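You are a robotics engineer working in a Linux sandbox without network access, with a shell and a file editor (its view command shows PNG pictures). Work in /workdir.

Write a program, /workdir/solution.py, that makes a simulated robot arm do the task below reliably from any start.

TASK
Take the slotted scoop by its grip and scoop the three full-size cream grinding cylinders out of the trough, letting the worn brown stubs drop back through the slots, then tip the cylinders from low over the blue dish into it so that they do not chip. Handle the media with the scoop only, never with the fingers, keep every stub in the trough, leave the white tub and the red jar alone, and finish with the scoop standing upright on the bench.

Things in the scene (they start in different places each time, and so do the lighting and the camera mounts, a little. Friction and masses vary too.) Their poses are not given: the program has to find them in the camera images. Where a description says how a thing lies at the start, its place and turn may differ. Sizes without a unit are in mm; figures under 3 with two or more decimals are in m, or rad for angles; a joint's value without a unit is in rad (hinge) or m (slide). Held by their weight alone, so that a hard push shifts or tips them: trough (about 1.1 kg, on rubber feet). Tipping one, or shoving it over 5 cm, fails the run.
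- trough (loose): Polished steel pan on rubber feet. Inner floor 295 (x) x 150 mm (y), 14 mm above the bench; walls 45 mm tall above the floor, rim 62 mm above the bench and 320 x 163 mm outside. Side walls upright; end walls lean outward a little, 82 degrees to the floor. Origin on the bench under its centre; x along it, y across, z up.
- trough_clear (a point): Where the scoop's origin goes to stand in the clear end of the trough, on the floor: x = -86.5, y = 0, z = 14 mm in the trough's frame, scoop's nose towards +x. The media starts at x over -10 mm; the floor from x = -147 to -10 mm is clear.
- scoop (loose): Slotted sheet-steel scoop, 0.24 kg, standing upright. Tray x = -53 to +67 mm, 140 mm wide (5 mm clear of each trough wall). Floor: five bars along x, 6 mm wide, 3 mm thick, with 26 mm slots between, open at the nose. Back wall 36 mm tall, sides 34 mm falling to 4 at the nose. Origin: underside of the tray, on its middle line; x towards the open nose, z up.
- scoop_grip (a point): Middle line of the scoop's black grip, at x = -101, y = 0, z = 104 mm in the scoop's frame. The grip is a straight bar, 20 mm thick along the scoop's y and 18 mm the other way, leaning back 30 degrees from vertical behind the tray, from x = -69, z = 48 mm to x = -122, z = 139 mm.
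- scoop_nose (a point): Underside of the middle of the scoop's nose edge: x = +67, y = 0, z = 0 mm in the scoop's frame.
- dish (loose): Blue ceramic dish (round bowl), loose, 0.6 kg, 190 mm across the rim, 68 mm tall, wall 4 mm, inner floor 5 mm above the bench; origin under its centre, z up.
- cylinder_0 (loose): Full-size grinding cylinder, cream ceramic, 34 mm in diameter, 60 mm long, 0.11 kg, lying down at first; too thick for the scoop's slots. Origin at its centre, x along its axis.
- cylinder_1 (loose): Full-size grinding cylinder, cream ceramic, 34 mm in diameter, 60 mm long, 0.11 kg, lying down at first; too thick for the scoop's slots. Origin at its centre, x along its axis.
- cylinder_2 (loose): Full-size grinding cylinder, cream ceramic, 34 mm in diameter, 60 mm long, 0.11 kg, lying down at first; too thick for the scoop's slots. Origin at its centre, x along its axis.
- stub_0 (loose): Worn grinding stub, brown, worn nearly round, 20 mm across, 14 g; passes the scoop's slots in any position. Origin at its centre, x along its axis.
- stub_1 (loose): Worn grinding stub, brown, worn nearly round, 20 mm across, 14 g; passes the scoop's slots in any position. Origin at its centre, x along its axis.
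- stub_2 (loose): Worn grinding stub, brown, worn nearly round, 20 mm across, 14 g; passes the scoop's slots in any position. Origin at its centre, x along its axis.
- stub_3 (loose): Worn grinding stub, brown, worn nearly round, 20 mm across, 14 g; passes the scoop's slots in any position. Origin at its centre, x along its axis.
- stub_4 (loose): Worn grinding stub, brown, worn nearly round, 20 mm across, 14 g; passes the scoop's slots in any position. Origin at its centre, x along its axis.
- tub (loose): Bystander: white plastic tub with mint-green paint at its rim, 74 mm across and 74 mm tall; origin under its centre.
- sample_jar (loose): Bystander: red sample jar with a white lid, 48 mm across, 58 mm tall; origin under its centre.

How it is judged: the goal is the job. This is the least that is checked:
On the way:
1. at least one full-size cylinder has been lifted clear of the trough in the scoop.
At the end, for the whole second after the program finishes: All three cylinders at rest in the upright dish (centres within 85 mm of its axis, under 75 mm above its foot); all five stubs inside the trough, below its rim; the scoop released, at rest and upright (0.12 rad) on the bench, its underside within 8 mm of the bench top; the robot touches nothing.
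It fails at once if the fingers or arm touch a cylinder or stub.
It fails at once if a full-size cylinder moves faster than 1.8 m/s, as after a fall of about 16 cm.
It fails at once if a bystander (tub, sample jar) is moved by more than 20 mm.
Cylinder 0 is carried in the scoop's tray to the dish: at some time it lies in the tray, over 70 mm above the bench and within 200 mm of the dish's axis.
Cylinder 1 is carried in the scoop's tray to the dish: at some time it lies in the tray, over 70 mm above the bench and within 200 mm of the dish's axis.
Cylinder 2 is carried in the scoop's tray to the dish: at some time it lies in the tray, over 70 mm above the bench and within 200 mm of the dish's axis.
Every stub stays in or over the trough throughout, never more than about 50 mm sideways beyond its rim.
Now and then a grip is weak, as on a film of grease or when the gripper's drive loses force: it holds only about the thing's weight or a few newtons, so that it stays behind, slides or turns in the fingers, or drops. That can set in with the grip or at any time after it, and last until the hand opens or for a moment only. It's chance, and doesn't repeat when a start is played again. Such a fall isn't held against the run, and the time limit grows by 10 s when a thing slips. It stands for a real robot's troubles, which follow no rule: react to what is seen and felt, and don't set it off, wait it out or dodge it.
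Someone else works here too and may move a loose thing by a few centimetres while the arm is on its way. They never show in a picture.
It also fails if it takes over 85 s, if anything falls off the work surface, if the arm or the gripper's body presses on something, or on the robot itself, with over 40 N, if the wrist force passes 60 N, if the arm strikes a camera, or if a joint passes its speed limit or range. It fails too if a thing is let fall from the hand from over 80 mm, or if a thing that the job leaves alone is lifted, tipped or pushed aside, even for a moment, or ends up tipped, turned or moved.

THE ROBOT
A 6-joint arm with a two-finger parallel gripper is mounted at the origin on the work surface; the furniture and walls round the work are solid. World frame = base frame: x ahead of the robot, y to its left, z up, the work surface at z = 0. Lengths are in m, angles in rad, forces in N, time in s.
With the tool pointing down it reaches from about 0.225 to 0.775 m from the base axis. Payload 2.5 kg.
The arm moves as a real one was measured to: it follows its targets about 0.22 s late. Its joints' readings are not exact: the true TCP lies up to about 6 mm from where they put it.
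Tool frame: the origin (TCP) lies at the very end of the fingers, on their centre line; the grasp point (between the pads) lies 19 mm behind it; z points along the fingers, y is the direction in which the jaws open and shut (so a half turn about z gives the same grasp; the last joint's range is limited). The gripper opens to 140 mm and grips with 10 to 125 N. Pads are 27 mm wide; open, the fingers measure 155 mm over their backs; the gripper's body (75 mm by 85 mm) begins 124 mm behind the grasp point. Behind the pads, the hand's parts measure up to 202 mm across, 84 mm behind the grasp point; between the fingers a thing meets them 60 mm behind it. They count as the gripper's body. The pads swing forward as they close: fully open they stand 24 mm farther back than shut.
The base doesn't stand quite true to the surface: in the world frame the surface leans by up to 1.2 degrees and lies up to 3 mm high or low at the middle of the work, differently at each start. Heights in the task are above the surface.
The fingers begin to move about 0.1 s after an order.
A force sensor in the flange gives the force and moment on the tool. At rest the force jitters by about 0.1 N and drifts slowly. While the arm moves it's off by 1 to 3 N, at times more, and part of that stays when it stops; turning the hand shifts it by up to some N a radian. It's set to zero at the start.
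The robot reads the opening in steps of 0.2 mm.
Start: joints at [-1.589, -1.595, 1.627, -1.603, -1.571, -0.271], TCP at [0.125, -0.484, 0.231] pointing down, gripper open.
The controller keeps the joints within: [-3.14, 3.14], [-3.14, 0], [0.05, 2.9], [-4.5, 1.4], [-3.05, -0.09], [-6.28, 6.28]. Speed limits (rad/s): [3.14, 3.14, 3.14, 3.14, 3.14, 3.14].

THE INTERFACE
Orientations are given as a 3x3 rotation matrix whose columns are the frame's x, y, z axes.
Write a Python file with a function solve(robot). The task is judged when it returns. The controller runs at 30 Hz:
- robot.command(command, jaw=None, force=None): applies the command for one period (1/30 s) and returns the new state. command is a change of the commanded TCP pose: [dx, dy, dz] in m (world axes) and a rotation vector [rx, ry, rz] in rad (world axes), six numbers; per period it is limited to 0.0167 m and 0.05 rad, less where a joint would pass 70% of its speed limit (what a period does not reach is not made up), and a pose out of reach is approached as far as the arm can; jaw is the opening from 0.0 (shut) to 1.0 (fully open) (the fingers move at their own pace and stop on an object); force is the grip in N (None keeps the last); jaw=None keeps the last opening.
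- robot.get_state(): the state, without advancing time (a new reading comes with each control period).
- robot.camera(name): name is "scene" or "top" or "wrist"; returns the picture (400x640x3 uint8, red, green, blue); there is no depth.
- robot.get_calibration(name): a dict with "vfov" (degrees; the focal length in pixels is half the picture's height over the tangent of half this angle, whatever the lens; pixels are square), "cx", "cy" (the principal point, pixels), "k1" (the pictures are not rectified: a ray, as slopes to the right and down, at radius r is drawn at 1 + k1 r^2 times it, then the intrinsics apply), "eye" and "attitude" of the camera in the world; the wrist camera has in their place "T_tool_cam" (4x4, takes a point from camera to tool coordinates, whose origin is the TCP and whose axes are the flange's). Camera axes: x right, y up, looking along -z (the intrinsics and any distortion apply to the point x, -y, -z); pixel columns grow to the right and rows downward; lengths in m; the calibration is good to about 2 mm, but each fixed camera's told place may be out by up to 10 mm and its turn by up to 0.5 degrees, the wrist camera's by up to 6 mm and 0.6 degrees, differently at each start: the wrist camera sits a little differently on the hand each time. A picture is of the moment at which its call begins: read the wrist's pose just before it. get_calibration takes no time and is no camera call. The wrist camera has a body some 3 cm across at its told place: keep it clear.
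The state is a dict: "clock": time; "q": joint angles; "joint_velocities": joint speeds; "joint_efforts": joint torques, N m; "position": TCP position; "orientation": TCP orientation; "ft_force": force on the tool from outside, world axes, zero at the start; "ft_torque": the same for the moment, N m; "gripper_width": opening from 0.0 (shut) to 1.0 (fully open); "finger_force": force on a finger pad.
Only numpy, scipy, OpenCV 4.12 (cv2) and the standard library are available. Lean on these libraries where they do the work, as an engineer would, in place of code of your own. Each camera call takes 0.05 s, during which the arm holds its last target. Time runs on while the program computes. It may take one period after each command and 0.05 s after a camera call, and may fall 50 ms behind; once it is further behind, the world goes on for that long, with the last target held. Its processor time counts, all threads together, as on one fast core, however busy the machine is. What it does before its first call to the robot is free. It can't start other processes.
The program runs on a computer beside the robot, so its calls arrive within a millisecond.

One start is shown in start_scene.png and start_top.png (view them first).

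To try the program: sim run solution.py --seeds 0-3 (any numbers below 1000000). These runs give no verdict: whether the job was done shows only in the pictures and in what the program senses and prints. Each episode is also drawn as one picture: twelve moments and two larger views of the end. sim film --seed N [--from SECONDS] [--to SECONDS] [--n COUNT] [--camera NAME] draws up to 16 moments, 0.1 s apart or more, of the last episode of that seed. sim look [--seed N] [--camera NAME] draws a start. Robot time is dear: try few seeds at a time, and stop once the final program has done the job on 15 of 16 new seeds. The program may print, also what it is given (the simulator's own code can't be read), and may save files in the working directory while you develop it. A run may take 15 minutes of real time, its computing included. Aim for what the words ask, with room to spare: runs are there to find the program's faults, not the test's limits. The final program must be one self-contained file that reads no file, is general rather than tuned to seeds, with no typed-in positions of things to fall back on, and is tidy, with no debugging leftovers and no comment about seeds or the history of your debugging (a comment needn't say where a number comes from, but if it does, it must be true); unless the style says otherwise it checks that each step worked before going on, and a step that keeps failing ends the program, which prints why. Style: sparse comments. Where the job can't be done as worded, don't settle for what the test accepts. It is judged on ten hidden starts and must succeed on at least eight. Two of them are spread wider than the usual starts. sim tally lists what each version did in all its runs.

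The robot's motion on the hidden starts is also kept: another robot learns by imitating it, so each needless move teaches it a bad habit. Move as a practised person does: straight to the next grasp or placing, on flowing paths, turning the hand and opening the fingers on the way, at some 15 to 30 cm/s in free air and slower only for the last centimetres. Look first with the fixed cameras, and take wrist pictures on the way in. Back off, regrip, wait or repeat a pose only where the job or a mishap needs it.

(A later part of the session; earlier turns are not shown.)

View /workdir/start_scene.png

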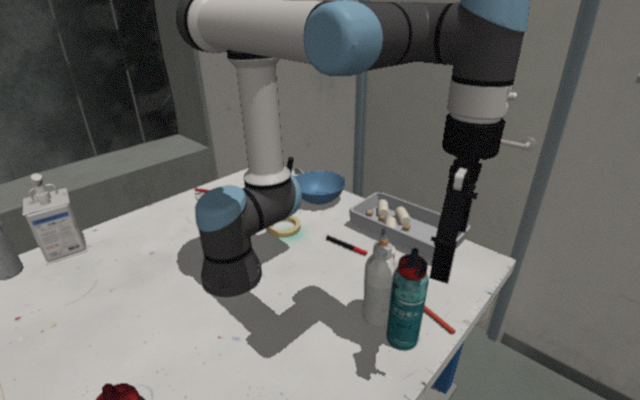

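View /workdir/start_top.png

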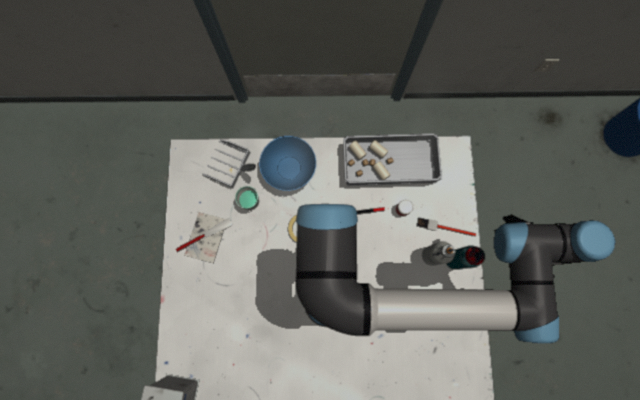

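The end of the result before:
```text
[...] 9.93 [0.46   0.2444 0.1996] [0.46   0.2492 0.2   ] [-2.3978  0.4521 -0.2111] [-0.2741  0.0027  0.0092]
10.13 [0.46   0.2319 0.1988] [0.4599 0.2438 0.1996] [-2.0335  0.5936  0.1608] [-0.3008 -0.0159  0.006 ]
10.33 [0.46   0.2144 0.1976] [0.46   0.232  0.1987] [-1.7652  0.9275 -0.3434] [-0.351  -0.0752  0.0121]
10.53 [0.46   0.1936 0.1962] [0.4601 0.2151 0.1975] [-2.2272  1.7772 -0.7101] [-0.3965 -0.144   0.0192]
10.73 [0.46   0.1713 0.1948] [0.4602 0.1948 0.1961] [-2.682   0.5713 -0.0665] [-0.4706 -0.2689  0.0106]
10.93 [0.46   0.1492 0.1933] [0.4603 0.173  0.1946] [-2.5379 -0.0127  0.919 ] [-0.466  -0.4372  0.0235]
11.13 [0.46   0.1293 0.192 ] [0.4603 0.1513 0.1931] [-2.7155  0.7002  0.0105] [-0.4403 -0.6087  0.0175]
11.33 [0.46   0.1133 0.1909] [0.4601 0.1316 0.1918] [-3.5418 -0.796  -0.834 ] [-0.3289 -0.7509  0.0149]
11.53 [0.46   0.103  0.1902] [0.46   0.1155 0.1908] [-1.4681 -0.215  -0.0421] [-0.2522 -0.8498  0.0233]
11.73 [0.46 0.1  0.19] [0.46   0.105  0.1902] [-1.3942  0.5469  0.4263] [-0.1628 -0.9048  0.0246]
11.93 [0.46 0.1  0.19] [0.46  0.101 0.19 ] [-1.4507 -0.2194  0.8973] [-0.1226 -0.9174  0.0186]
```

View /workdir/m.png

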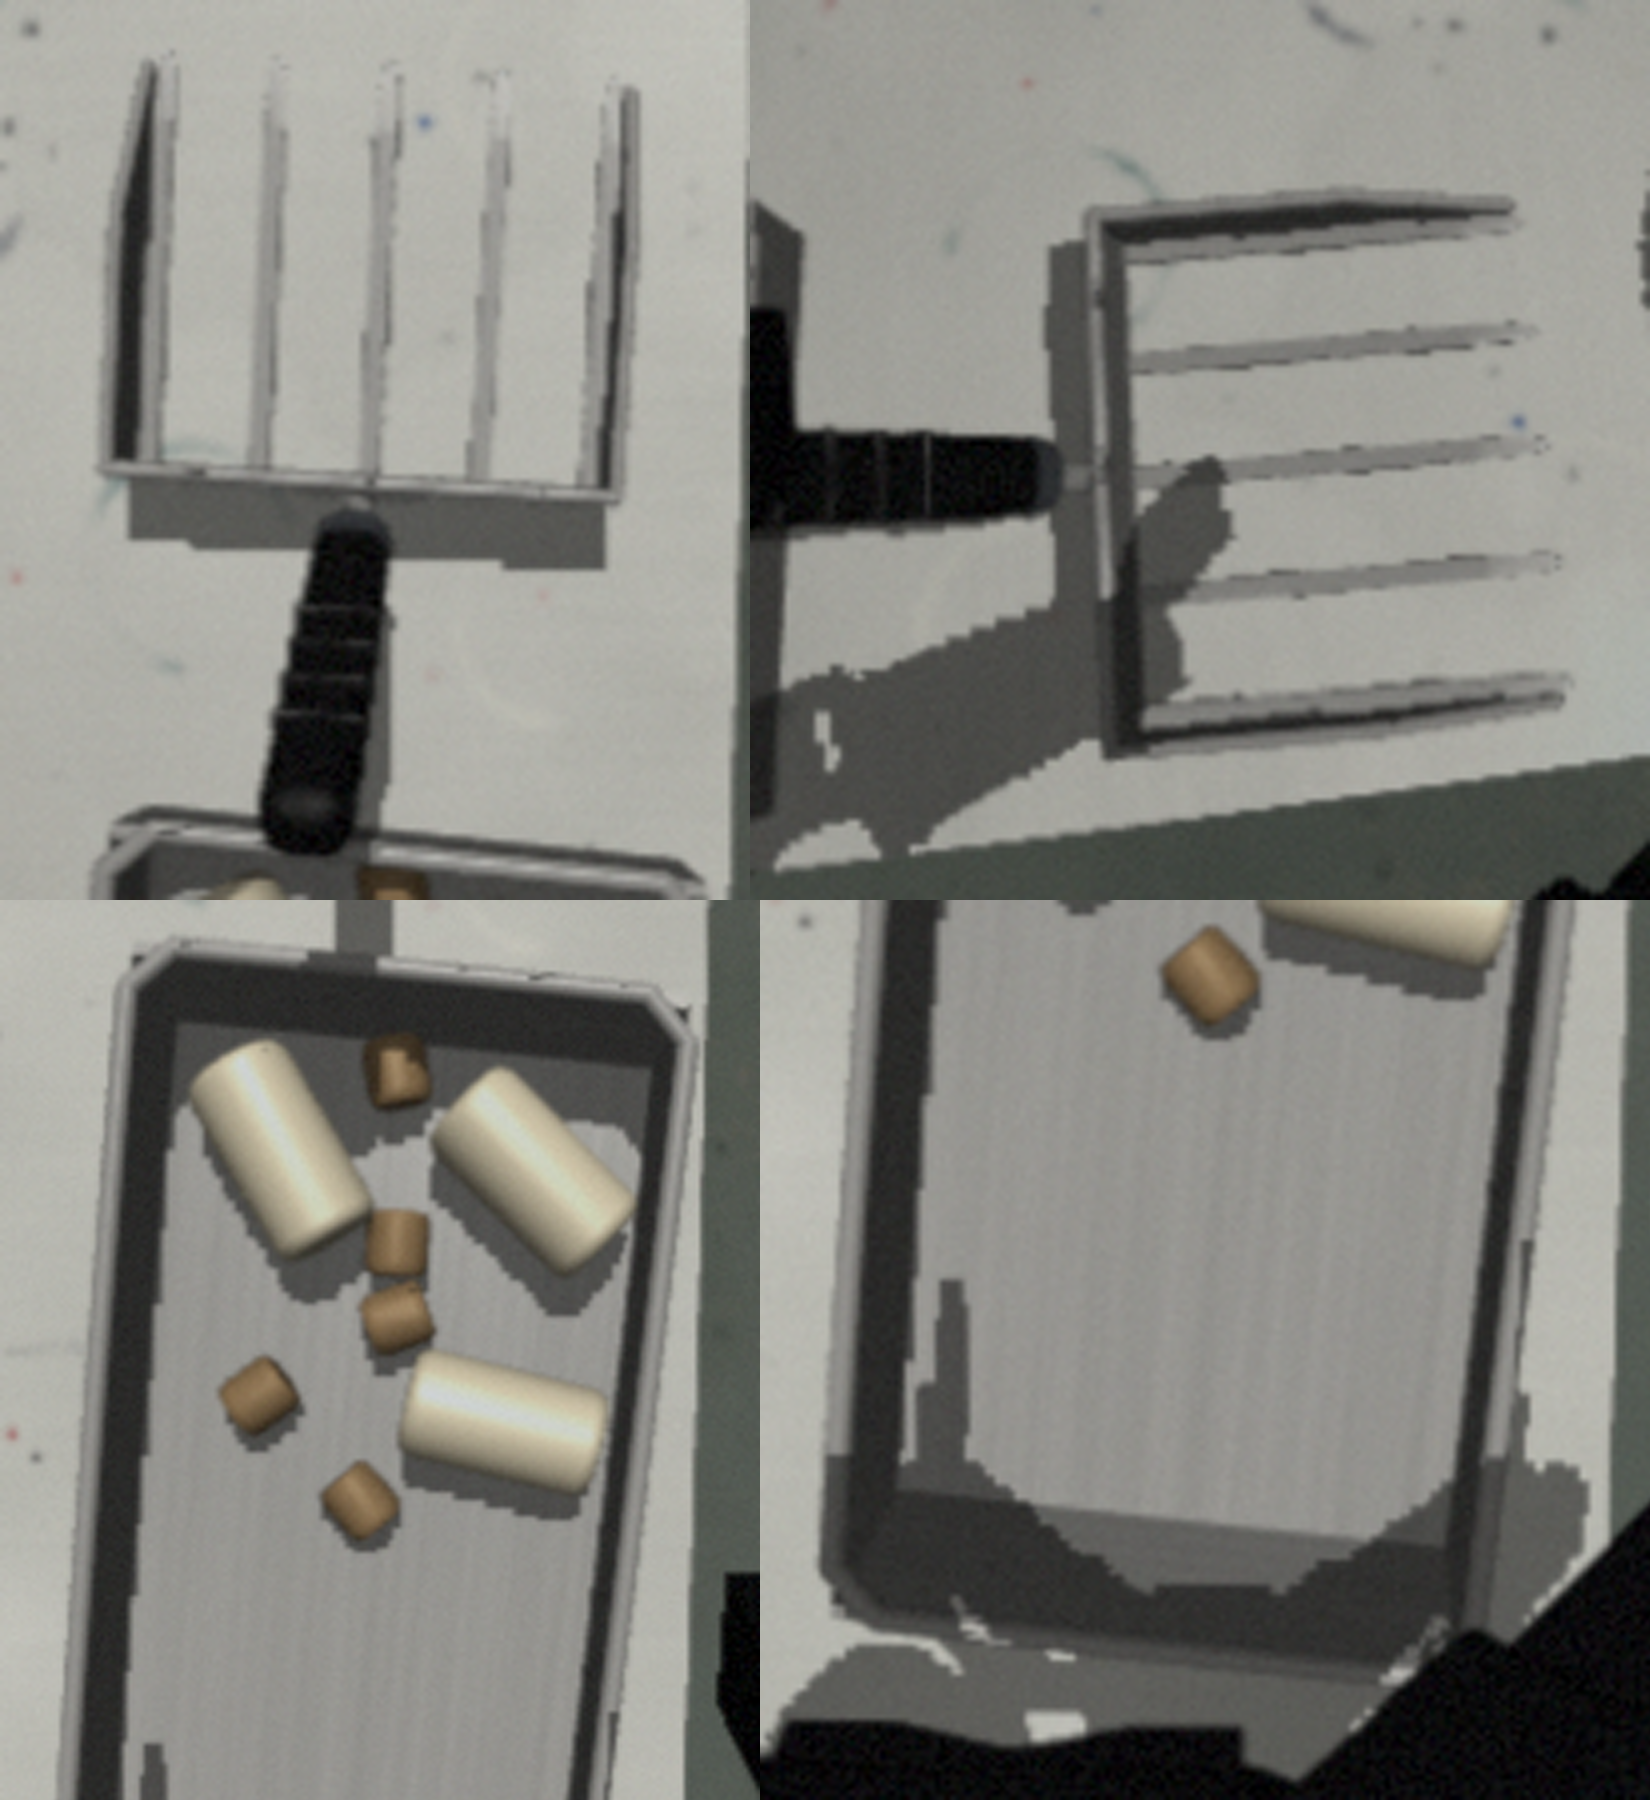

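```bash
cd /workdir; cat > dev/ov.py <<'E'
import pickle,glob,cv2,numpy as np
from scipy.optimize import least_squares
from scipy.spatial.transform import Rotation as Rot
cal,log,tr=pickle.load(open(glob.glob('data/p1_*')[0],'rb'))
c=cal['wrist'];f=200/np.tan(np.radians(c['vfov'])/2)
def cam(i):
    s=log[i][1];T=np.eye(4);T[:3,:3]=s['orientation'];T[:3,3]=s['position'];return T@c['T_tool_cam']
def proj(T,P):
    q=(P-T[:3,3])@T[:3,:3];x=q[...,0]/-q[...,2];y=q[...,1]/q[...,2];k=1+c['k1']*(x*x+y*y)
    return np.stack([c['cx']+f*x*k,c['cy']+f*y*k],-1)
def px(u,v,x0,y0,z): return [(u+.5)/z-.5+x0,(v+.5)/z-.5+y0]
def pnp(T,P,U,p0):
    r=least_squares(lambda p:(proj(T,Rot.from_rotvec(p[3:]).apply(P)+p[:3])-U).ravel(),p0);return r.x,r.fun
np.set_printoptions(precision=4,suppress=True)
P=np.array([[-53,70,36],[-53,-70,36],[67,68.5,4],[67,-68.5,4],[-50,67,3],[-50,-67,3]])/1e3
U=np.array([px(u-750,v,190,170,5) for u,v in[(1087,209),(1103,758),(1514,203),(1564,701),(1126,244),(1143,735)]])
p,res=pnp(cam(14),P,U,[.46,.1,0,0,0,1.5]);print(p,res,Rot.from_rotvec(p[3:]).as_euler('ZYX',degrees=True))
def back(T,p,uv,ax,val):
    M=Rot.from_rotvec(p[3:]);oth=[i for i in range(3) if i!=ax]
    def mk(a):
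        X=np.zeros(3);X[ax]=val;X[oth]=a;return X
    return mk(least_squares(lambda a:proj(T,M.apply(mk(a))+p[:3])-uv,[0,0]).x)*1e3
print('break',back(cam(14),p,px(1345-750,190,190,170,5),2,.034),'taper',back(cam(14),p,px(1470-750,452,190,170,5),2,.003), 'tip',back(cam(14),p,px(1548-750,444,190,170,5),2,.001))
# dish floor radius
E
python3 dev/ov.py; python3 -c "
import pickle,glob,cv2,numpy as np
cal,log,tr=pickle.load(open(glob.glob('data/p1_*')[0],'rb'))
z=lambda i,x,y,w,h,f:cv2.resize(log[i][2][y:y+h,x:x+w,::-1],None,fx=f,fy=f,interpolation=cv2.INTER_CUBIC)
cv2.imwrite('m.png',np.hstack([z(16,230,110,130,100,7),z(12,205,70,175,175,4)]))
print(log[6][2][130,280],log[6][2][270,300],log[6][2][100,180],log[6][2][175,262],log[6][2][360,160],log[9][2][210,297], log[6][2][200,236])"
```

View /workdir/m.png

```text
[ 0.4749  0.0916 -0.0016 -0.0086 -0.0195  1.5093] [-0.2198  0.5019 -0.0038 -0.103   0.9344  0.8837  1.179  -0.4471 -1.0368
  0.4209 -0.8609 -1.1591] [86.4841 -0.4312 -1.0213]
break [17.6007 70.5444 34.    ] taper [46.2405 -0.4807  3.    ] tip [68.5407  0.0061  1.    ]
[204 203 177] [146 146 142] [185 187 178] [149 148 146] [4 0 1] [15  9 15] [48 47 46]
```

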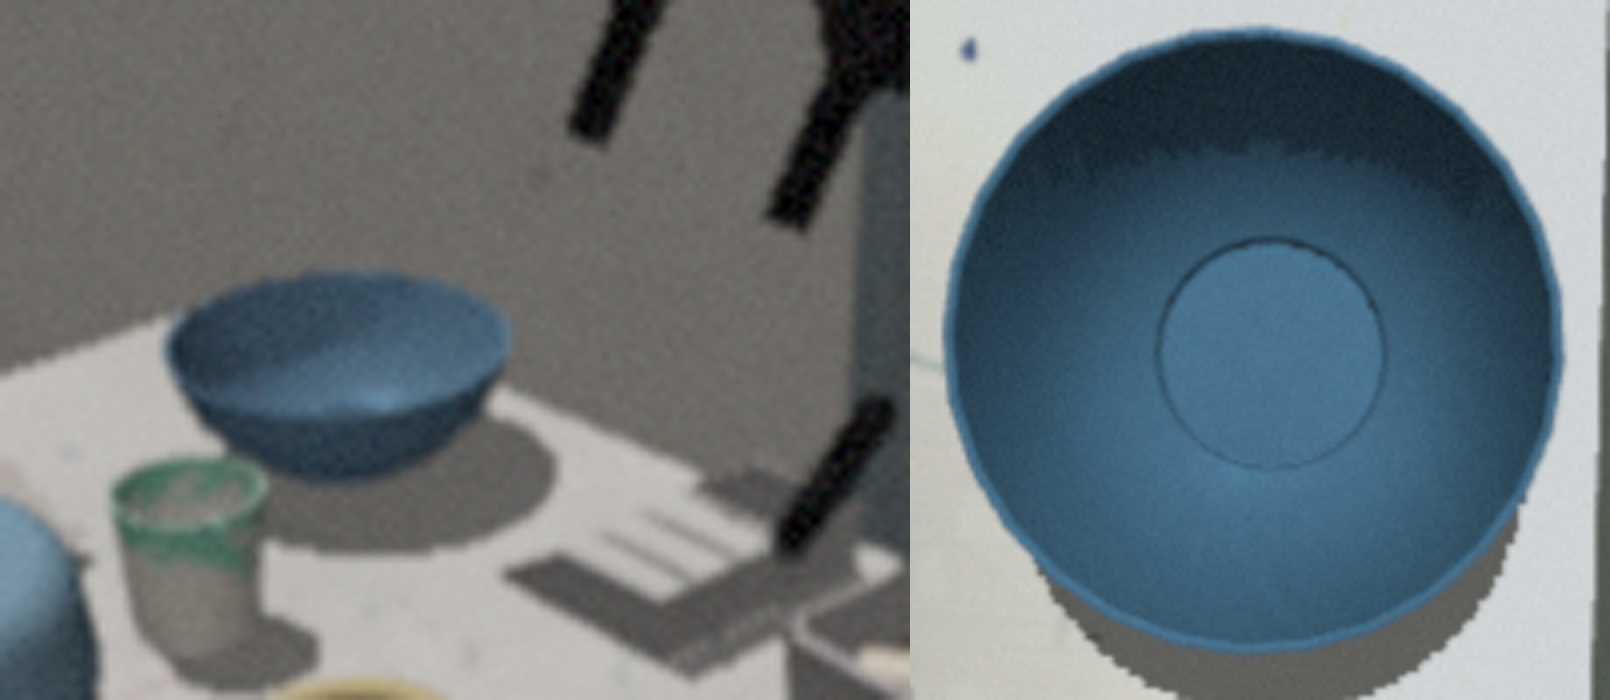

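```bash
cd /workdir; cat > dev/vis.py <<'E'
import itertools

import cv2
import numpy as np
from scipy.spatial.transform import Rotation

cv2.setNumThreads(1)
MM, DEG = 1e-3, np.pi / 180


# ---------------------------------------------------------------- geometry

def pose(p=(0, 0, 0), yaw=0.0, pitch=0.0, roll=0.0):
    """Positive pitch is nose down."""
    T = np.eye(4)
    T[:3, :3] = Rotation.from_euler("ZYX", [yaw, pitch, roll]).as_matrix()
    T[:3, 3] = p
    return T


def angles(T):
    return np.array([np.arctan2(T[1, 0], T[0, 0]), -np.arcsin(np.clip(T[2, 0], -1, 1)), np.arctan2(T[2, 1], T[2, 2])])


def at(T, p):
    return np.asarray(p, float) @ T[:3, :3].T + T[:3, 3]


inv = np.linalg.inv


def twist(d, pivot):
    T = np.eye(4)
    T[:3, :3] = Rotation.from_rotvec(d[3:]).as_matrix()
    T[:3, 3] = d[:3] + pivot - T[:3, :3] @ pivot
    return T


def untwist(T, pivot):
    return np.r_[at(T, pivot) - pivot, Rotation.from_matrix(T[:3, :3]).as_rotvec()]


def lattice(**axes):
    """Twists on a grid; each axis is given as (half range, step), in mm or degrees."""
    values = []
    for name, unit in zip(("x", "y", "z", "roll", "pitch", "yaw"), (MM, MM, MM, DEG, DEG, DEG)):
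        half, step = axes.get(name, (0, 1))
        values.append(np.arange(-half, half + step / 2, step) * unit)
    return np.array(list(itertools.product(*values)), np.float32)


def spread(mm, deg):
    return np.r_[np.multiply(mm, MM), np.multiply(deg, DEG)]


# ---------------------------------------------------------------- pictures

class View:
    def __init__(self, rgb, cal, T):
        self.rgb, self.T = rgb, T
        self.focal = rgb.shape[0] / 2 / np.tan(cal["vfov"] * DEG / 2)
        self.centre, self.k1 = np.array([cal["cx"], cal["cy"]]), cal["k1"]
        self.smooth = cv2.GaussianBlur(rgb, (0, 0), 0.8).astype(np.float32)
        self.grey = cv2.cvtColor(self.smooth, cv2.COLOR_RGB2GRAY)
        self.log = np.log(cv2.cvtColor(rgb, cv2.COLOR_RGB2GRAY).astype(np.float32) + 25)
        self.clear = np.ones(self.grey.shape, np.float32)

    def depth(self, P):
        return (self.T[:3, 3] - P) @ self.T[:3, 2]

    def project(self, P):
        q = (P - self.T[:3, 3]) @ self.T[:3, :3]
        s = q[..., :2] * [1, -1] / np.maximum(-q[..., 2:], 0.02)
        r2 = np.minimum((s * s).sum(-1, keepdims=True), 3)
        return self.centre + self.focal * s * (1 + self.k1 * r2)

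    def locate(self, uv, z, frame=np.eye(4)):
        """Where pixels meet the plane at height z of a frame, in that frame."""
        drawn = s = (np.asarray(uv, float) - self.centre) / self.focal
        for _ in range(4):
            s = drawn / (1 + self.k1 * (s * s).sum(-1, keepdims=True))
        T = inv(frame) @ self.T
        ray = np.concatenate([s * [1, -1], -np.ones_like(s[..., :1])], -1) @ T[:3, :3].T
        return T[:3, 3] + ray * (z - T[2, 3]) / np.minimum(ray[..., 2:], -1e-3)

    def outline(self, *solids):
        """Mask of convex solids, each given by its corners."""
        mask = np.zeros(self.grey.shape, np.uint8)
        for corners in solids:
            cv2.fillConvexPoly(mask, cv2.convexHull(self.project(corners).round().astype(np.int32)), 1)
        return mask


def sample(image, uv, border=cv2.BORDER_REPLICATE):
    flat = uv.reshape(len(uv), -1, 2).astype(np.float32)
    return cv2.remap(image, flat, None, cv2.INTER_LINEAR, borderMode=border).reshape(uv.shape[:-1])


def blobs(mask, least, most=np.inf):
    _, labels, stats, centres = cv2.connectedComponentsWithStats(mask.astype(np.uint8))
    area = stats[:, cv2.CC_STAT_AREA]
    return [(centres[i], labels == i) for i in np.argsort(-area) if i and least <= area[i] <= most]


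def box(x, y, z):
    return np.array(list(itertools.product(x, y, z))) * MM


# ---------------------------------------------------------------- edge models

class Shape:
    """Straight edges in short pieces. An edge is (start, end, direction of its brighter side, credit for
    the opposite contrast, radius by which it bulges to the brighter side, normal of the face it needs in view)."""

    def __init__(self, edges, piece, pivot):
        rows = []
        for a, b, *rest in edges:
            a, b = np.multiply(a, MM), np.multiply(b, MM)
            n = max(1, round(np.linalg.norm(b - a) / piece))
            rows += [(a + np.outer((i + np.linspace(0.08, 0.92, 6)) / n, b - a), *rest) for i in range(n)]
        self.points, self.bright, self.credit, self.bulge, self.face = (np.array(c, float) for c in zip(*rows))
        self.middle, self.pivot = self.points.mean(1), np.multiply(pivot, MM)


ANY = (0, 0, 0)


def trough_shape():
    edges = []
    for s in (-1, 1):
        for out, rim, foot in (((0, s, 0), [(-138, 78.5 * s, 59), (138, 78.5 * s, 59)], [(-140, 75 * s, 14), (140, 75 * s, 14)]),
                               ((s, 0, 0), [(157 * s, -62, 59), (157 * s, 62, 59)], [(147.5 * s, -68, 14), (147.5 * s, 68, 14)])):
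            inward = np.negative(out)
            edges += [(*rim, out, 0.5, -3, ANY), (*rim, out, 0.8, 3, ANY), (*foot, inward, 0.4, 0, inward)]
    return Shape(edges, 40 * MM, (0, 0, 40))


def scoop_shape(with_grip):
    edges = [((-53, -66, 36), (-53, 66, 36), (1, 0, 0), 0.8, 0, ANY),
             ((-50, -66, 36), (-50, 66, 36), (-1, 0, 0), 0.5, 0, ANY),
             ((-50, -60, 3), (-50, 60, 3), (1, 0, 0), 0.3, 0, (1, 0, 0))]
    for s in (-1, 1):
        out, inward = (0, s, 0), (0, -s, 0)
        for y, credit in ((67 * s, 0.3), (70 * s, 0.8)):
            edges += [((-48, y, 34), (17, y, 34), out, credit, 0, ANY), ((17, y, 34), (62, y, 7), out, credit, 0, ANY)]
        edges += [((-46, 67 * s, 3), (60, 67 * s, 3), inward, 0.3, 0, inward),
                  ((67, 67 * s, 3), (67, 70 * s, 3), (1, 0, 0), 0.3, 0, ANY)]
        edges += [((-44, y + 3 * s, 2), (48, y + 3 * s, 2), out, 0.7, 0, ANY) for y in (-32, 0, 32)]
        if with_grip:
            edges += 2 * [((-73, 0, 55), (-119, 0, 134), out, 0, 10, ANY)]
    if with_grip:
        edges += 2 * [((-120, -5, 135), (-120, 5, 135), (-1, 0, 0), 0, 9, ANY), ((-71, -5, 52), (-71, 5, 52), (1, 0, 0), 0, 9, ANY)]
    return Shape(edges, 35 * MM, (-20, 0, 20) if with_grip else (-101, 0, 104))


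TROUGH, SCOOP, HELD = trough_shape(), scoop_shape(True), scoop_shape(False)


class Evidence:
    """Edge strength across each piece of a shape, and how a twist of the shape shifts the pieces."""
    STEP = 0.5

    def __init__(self, view, shape, T, reach):
        uv = view.project(at(T, shape.points))
        along = uv[:, -1] - uv[:, 0]
        normal = along[:, ::-1] * [1, -1] / (np.linalg.norm(along, axis=1, keepdims=True) + 1e-9)
        middle = at(T, shape.middle)
        centre = view.project(middle)

        def shift(direction):
            return ((view.project(at(T, shape.middle + 1e-4 * direction)) - centre) * normal).sum(-1) / 1e-4

        normal *= np.where(shift(shape.bright) < 0, -1, 1)[:, None]
        moves = [np.broadcast_to(e, middle.shape) for e in np.eye(3)] + [np.cross(e, shape.middle - shape.pivot) for e in np.eye(3)]
        self.J = shift(np.array(moves)).T
        self.offsets = np.arange(-reach, reach + 0.1, self.STEP)
        across = (shape.bulge * MM * view.focal / view.depth(middle))[:, None] + np.arange(-reach - 1, reach + 1.1, self.STEP)
        grid = uv[:, :, None] + normal[:, None, None] * across[:, None, :, None]
        level = sample(view.log, grid)
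        clear = sample(view.clear, grid[:, :, 2:-2], cv2.BORDER_CONSTANT)
        clear *= (((at(inv(T), view.T[:3, 3]) - shape.middle) * shape.face).sum(1) >= 0)[:, None, None]
        slope = ((level[..., 4:] - level[..., :-4]) * clear).sum(1) / (clear.sum(1) + 1) / 2
        self.seen = clear.mean(1)
        self.strength = np.maximum(self.peaks(slope), self.peaks(-slope) * shape.credit[:, None].astype(np.float32)) * self.seen

    @staticmethod
    def peaks(slope):
        slope = np.maximum(slope, 0)
        top = cv2.dilate(slope, np.ones((1, 7), np.uint8)) + 1e-6
        return (slope / top) ** 3 * top / (top + 0.05)

    def scores(self, twists, slack=0):
        table = self.strength + 0.2 * (1 - self.seen)
        if slack:
            table = cv2.dilate(table, np.ones((1, 2 * int(slack / self.STEP) + 1), np.uint8))
        n = table.shape[1]
        index = np.clip(twists @ (self.J.T / self.STEP).astype(np.float32) + n / 2, 0, n - 1).astype(np.int32)
        return table.ravel()[index + n * np.arange(len(table), dtype=np.int32)].mean(1)

    def settle(self, away, sigma):
        """Twist onto the nearest edges, for a shape that is `away` from a prior of the given spread."""
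        d = np.zeros(6)
        for width in (1.5, 1.2, 1.0, 0.8, 0.8):
            w = self.strength * np.exp(-0.5 * ((self.offsets - (self.J @ d)[:, None]) / width) ** 2)
            target = w @ self.offsets / (w.sum(1) + 1e-9)
            A = self.J.T * w.max(1) * 2
            d = np.linalg.solve(A @ self.J + np.diag(sigma ** -2.0), A @ target - away / sigma ** 2)
        return d


def fit(view, shape, T0, sigma, fine, coarse=None, tries=4):
    """Pose of a shape near T0, the share of edge strength found there, and the share of it in view."""
    starts = [T0]
    if coarse is not None:
        scale = view.focal / view.depth(T0[:3, 3])
        scores = Evidence(view, shape, T0, int(0.085 * scale)).scores(coarse, slack=max(1.0, 0.003 * scale))
        for _ in range(tries):
            d = coarse[scores.argmax()]
            starts.append(T0 @ twist(d, shape.pivot))
            scores[(np.abs(coarse - d) < spread([7] * 3, [4.5] * 3)).all(1)] = 0
    results = []
    for T in starts:
        T = T @ twist(fine[Evidence(view, shape, T, 16).scores(fine, slack=0.5).argmax()], shape.pivot)
        for _ in range(2):
            evidence = Evidence(view, shape, T, 5)
            d = evidence.settle(untwist(inv(T0) @ T, shape.pivot), sigma)
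            T = T @ twist(d, shape.pivot)
        seen = evidence.seen[:, 10].mean()
        total = evidence.scores(d[None].astype(np.float32))[0]
        results.append((total, T, (total - 0.2 * (1 - seen)) / max(seen, 0.05), seen))
    return max(results, key=lambda r: r[0])[1:]


# ---------------------------------------------------------------- first look

FLAT = spread([50, 50, 1], [0.2, 0.2, 20])
FAR_FINE = lattice(x=(9, 3), y=(9, 3), yaw=(4, 2))


def in_reach(p):
    return 0.2 < np.hypot(p[0], p[1]) < 0.9


def balanced(view):
    """Colours relative to the bench's white, and that white's level."""
    pixels = view.smooth[::4, ::4].reshape(-1, 3)
    grey = view.grey[::4, ::4].ravel()
    low, high = np.percentile(grey, [84, 97])
    white = np.median(pixels[(grey >= low) & (grey <= high)], axis=0)
    return view.smooth * (white.mean() / white).astype(np.float32), white.mean()


def brown(colour):
    r, g, b = cv2.split(colour)
    return (r > 1.45 * b + 4) & (g < 0.88 * r) & (g > 0.58 * r) & (g > 1.12 * b)


def blue(colour):
    r, g, b = cv2.split(colour)
    return (b - r) / (b + r + 12)


def search(view, shape, anchors, held_at, slide):
    """Best upright pose of a shape whose point held_at lies near one of the anchors."""
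    starts = []
    for anchor in anchors:
        for yaw in np.arange(0, 360, 15) * DEG:
            T = pose(anchor, yaw) @ pose(np.negative(held_at))
            scores = Evidence(view, shape, T, 18).scores(slide, slack=0.5)
            starts.append((scores.max(), T @ twist(slide[scores.argmax()], shape.pivot)))
    starts.sort(key=lambda s: -s[0])
    return [fit(view, shape, T, FLAT, FAR_FINE) for _, T in starts[:6]]


TROUGH_SLIDE = lattice(x=(42, 6), y=(30, 5), yaw=(6, 3))
SCOOP_SLIDE = lattice(x=(16, 4), y=(20, 4), yaw=(6, 3))


def find_trough(view):
    stubs = [view.locate(uv, 0.025) for uv, _ in blobs(brown(balanced(view)[0]), 4, 150)]
    stubs = np.array([p for p in stubs if in_reach(p)]).reshape(-1, 3)
    anchors, left = [], stubs
    while len(left) and len(anchors) < 2:
        near = np.linalg.norm(left[:, None] - left, axis=2) < 0.13
        group = near[near.sum(1).argmax()]
        anchors.append(left[group].mean(0))
        left = left[~group]
    found = search(view, TROUGH, anchors, (0.075, 0, 0.025), TROUGH_SLIDE)
    return max(found, key=lambda f: f[1], default=(None, 0))[:2]


def find_scoop(view):
    dark = cv2.morphologyEx((view.grey < 0.2 * balanced(view)[1]).astype(np.uint8), cv2.MORPH_OPEN, np.ones((3, 3), np.uint8))
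    anchors = [view.locate(uv, 0.094) for uv, _ in blobs(dark, 25, 330)]
    found = search(view, SCOOP, [p for p in anchors if in_reach(p)][:6], (-0.095, 0, 0.094), SCOOP_SLIDE)
    return max(found, key=lambda f: f[1], default=(None, 0))[:2]


RING = np.array([(np.cos(a), np.sin(a), 0) for a in np.arange(72) * 5 * DEG])
DISH_RADIUS, DISH_HEIGHT = 0.095, 0.068


def fit_dish(view, foot, reach, z_spread):
    """Foot of the dish from the blue edge of its rim, and the share of the rim that was found."""
    blueness = np.clip(blue(balanced(view)[0]), 0, 0.25)
    centre = foot + [0, 0, DISH_HEIGHT]
    radii = DISH_RADIUS + np.arange(-reach - 0.004, reach + 0.0045, 0.001)
    grid = view.project(centre + RING[:, None] * radii[:, None])
    level = sample(blueness, grid)
    clear = cv2.erode(sample(view.clear, grid, cv2.BORDER_CONSTANT), np.ones((1, 9), np.uint8))
    drop = ((level[:, :-8] - level[:, 8:]) * clear[:, 4:-4])
    drop = cv2.GaussianBlur(drop, (9, 1), 2)
    hit = drop.max(1) > 0.09
    if hit.sum() < 12:
        return foot, 0.0
    uv = grid[:, 4:-4][hit, drop.argmax(1)[hit]]

    def misfit(c):
        return np.r_[(np.linalg.norm(view.locate(uv, c[2]) - c, axis=1) - DISH_RADIUS) / 0.002, (c[2] - centre[2]) / z_spread]

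    rim = view.locate(uv, centre[2])
    guesses = centre + lattice(x=(reach / MM, 4), y=(reach / MM, 4))[:, :3]
    votes = (np.abs(np.linalg.norm(rim - guesses[:, None], axis=2) - DISH_RADIUS) < 0.005).sum(1)
    best = least_squares(misfit, guesses[votes.argmax()], loss="cauchy", x_scale=MM, max_nfev=15)
    return best.x - [0, 0, DISH_HEIGHT], (np.abs(best.fun[:-1]) < 2).sum() / len(RING)


def find_dish(view):
    found = []
    for uv, mask in blobs(blue(balanced(view)[0]) > 0.17, 600):
        p = view.locate(uv, DISH_HEIGHT)
        if in_reach(p):
            found.append(fit_dish(view, p * [1, 1, 0], 0.03, 0.002))
    return max(found, key=lambda f: f[1], default=(None, 0))
from scipy.optimize import least_squares
E
cat > dev/draw.py <<'E'
import cv2,numpy as np
def overlay(V,view,items,crop,z):
    x,y,w,h=crop
    im=cv2.resize(np.ascontiguousarray(view.rgb[y:y+h,x:x+w,::-1]),None,fx=z,fy=z,interpolation=cv2.INTER_CUBIC)
    P=lambda p:((view.project(p)-[x,y]+.5)*z-.5)
    for shape,T in items:
        if T is None: continue
        if shape is None:
            for q in P(T+[0,0,.068]+V.RING*.095): cv2.circle(im,tuple(q.round().astype(int)),1,(0,0,255),-1)
            continue
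        for pts,b in zip(shape.points,shape.bulge):
            q=P(V.at(T,pts)).round().astype(int); cv2.line(im,tuple(q[0]),tuple(q[-1]),(0,255,0) if b else (0,0,255),1)
    return im
def sheet(ims,n,name='m.png'):
    ims=list(ims)
    while len(ims)%n: ims.append(ims[0]*0)
    cv2.imwrite(name,np.vstack([np.hstack(ims[i:i+n]) for i in range(0,len(ims),n)]))
E
cat > dev/t1.py <<'E'
import sys,pickle,glob,time; sys.path[:0]=['dev','.']
import importlib; V=importlib.import_module(sys.argv[3] if len(sys.argv)>3 else 'vis'); from draw import *
np.set_printoptions(precision=3,suppress=True)
cal,log,tr=pickle.load(open(glob.glob('data/p1_*')[0],'rb'))
c=cal['top'];T=np.eye(4);T[:3,:3]=c['attitude'];T[:3,3]=c['eye']
ims=[]
for s in range(int(sys.argv[1]),int(sys.argv[2])):
    v=V.View(cv2.imread(f'pics/look_{s}.png')[:,:,::-1].copy(),c,T)
    t0=time.time();a=V.find_trough(v);t1=time.time();b=V.find_scoop(v);t2=time.time();d=V.find_dish(v);t3=time.time()
    f=lambda r:'None' if r[0] is None else f'{r[0][:2,3]} {V.angles(r[0])[0]/V.DEG:6.1f} {r[1]:.2f}'
    print(s,f(a),'|',f(b),'|',d[0],round(d[1],2),np.round([t1-t0,t2-t1,t3-t2],2))
    ims.append(overlay(V,v,[(V.TROUGH,a[0]),(V.SCOOP,b[0]),(None,d[0])],(150,105,350,120),1.8)); cv2.putText(ims[-1],str(s),(5,20),0,.7,(0,255,255),2)
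sheet(ims,3)
E
OMP_NUM_THREADS=1 OPENBLAS_NUM_THREADS=1 python3 dev/t1.py 3 27
```

View /workdir/m.png

```text
3 [ 0.478 -0.255]   89.9 0.36 | [0.476 0.061]   68.9 0.50 | [ 0.443  0.352 -0.   ] 1.0 [0.24 0.53 0.2 ]
4 [ 0.398 -0.329]   86.1 0.42 | [0.449 0.111]   74.0 0.46 | [ 0.396  0.364 -0.   ] 1.0 [0.26 0.59 0.09]
5 [ 0.45  -0.271]   86.9 0.33 | [0.425 0.347]   65.0 0.49 | [ 0.488  0.154 -0.028] 1.0 [0.2  0.66 0.09]
6 None | [ 0.064 -0.607]  -64.6 0.21 | [ 0.47   0.133 -0.012] 1.0 [0.01 0.49 0.15]
7 [ 0.453 -0.252]   84.8 0.36 | [0.49  0.114]  105.3 0.46 | [0.491 0.341 0.065] 0.94 [0.36 0.88 0.17]
8 [ 0.452 -0.287]   97.4 0.31 | [ 0.043 -0.654] -131.2 0.25 | [ 0.468  0.049 -0.041] 1.0 [0.37 0.9  0.03]
9 [ 0.44  -0.213]   86.8 0.41 | [0.505 0.348]  107.9 0.48 | [ 0.467  0.115 -0.025] 1.0 [0.34 0.59 0.16]
10 None | [ 0.211 -0.5  ]  -37.0 0.24 | [ 0.393  0.319 -0.024] 1.0 [0.01 0.71 0.13]
11 [ 0.433 -0.149]   80.4 0.45 | [ 0.135 -0.468]  -53.1 0.31 | [ 0.422  0.153 -0.007] 1.0 [0.35 0.84 0.17]
12 [ 0.426 -0.205]   82.4 0.30 | [0.476 0.117]   66.6 0.41 | [ 0.491  0.323 -0.001] 1.0 [0.34 0.72 0.16]
13 None | [ 0.117 -0.519]   29.3 0.21 | [0.418 0.451 0.026] 1.0 [0.01 0.74 0.13]
14 [ 0.431 -0.356]   93.2 0.53 | [0.458 0.358]  100.3 0.56 | [ 0.434  0.07  -0.009] 1.0 [0.21 0.53 0.1 ]
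15 [ 0.413 -0.286]   78.2 0.39 | [ 0.702 -0.581]  -32.6 0.20 | [0.475 0.104 0.011] 1.0 [0.13 0.56 0.11]
16 [ 0.432 -0.22 ]   84.6 0.42 | [0.443 0.099]  106.9 0.44 | [ 0.498  0.327 -0.001] 0.97 [0.26 0.54 0.1 ]
17 [ 0.425 -0.3  ]   86.9 0.34 | [ 0.779 -0.347]   26.1 0.24 | [ 0.481 -0.007  0.023] 1.0 [0.32 0.73 0.15]
18 [ 0.411 -0.334]   78.3 0.35 | [0.507 0.333]   89.6 0.51 | [ 0.48   0.107 -0.017] 1.0 [0.26 0.49 0.09]
19 [ 0.42  -0.242]   82.5 0.28 | [ 0.154 -0.824]  -93.6 0.28 | [ 0.456  0.119 -0.032] 0.99 [0.22 0.5  0.09]
20 [ 0.447 -0.234]   94.5 0.41 | [0.457 0.086]   69.2 0.45 | [0.41  0.316 0.009] 0.99 [0.14 0.35 0.08]
21 [ 0.416 -0.187]   81.9 0.37 | [ 0.101 -0.571] -163.2 0.27 | [ 0.464  0.127 -0.01 ] 1.0 [0.23 0.38 0.06]
22 [ 0.435 -0.223]   87.9 0.44 | [-0.082 -0.619] -125.3 0.28 | [ 0.476  0.131 -0.021] 1.0 [0.22 0.52 0.1 ]
23 [ 0.446 -0.304]   79.6 0.31 | [0.479 0.103]   70.3 0.52 | [0.456 0.452 0.001] 0.92 [0.23 0.48 0.09]
24 [ 0.449 -0.374]   87.9 0.44 | [0.482 0.097]   64.8 0.44 | [0.475 0.277 0.02 ] 1.0 [0.2  0.48 0.08]
25 None | [ 0.266 -0.486]   83.9 0.24 | [0.45  0.457 0.001] 1.0 [0.01 0.18 0.09]
26 [ 0.092 -0.439]   72.1 0.24 | [ 0.174 -0.382]   42.4 0.24 | [ 0.439  0.104 -0.033] 1.0 [0.12 0.42 0.07]
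```

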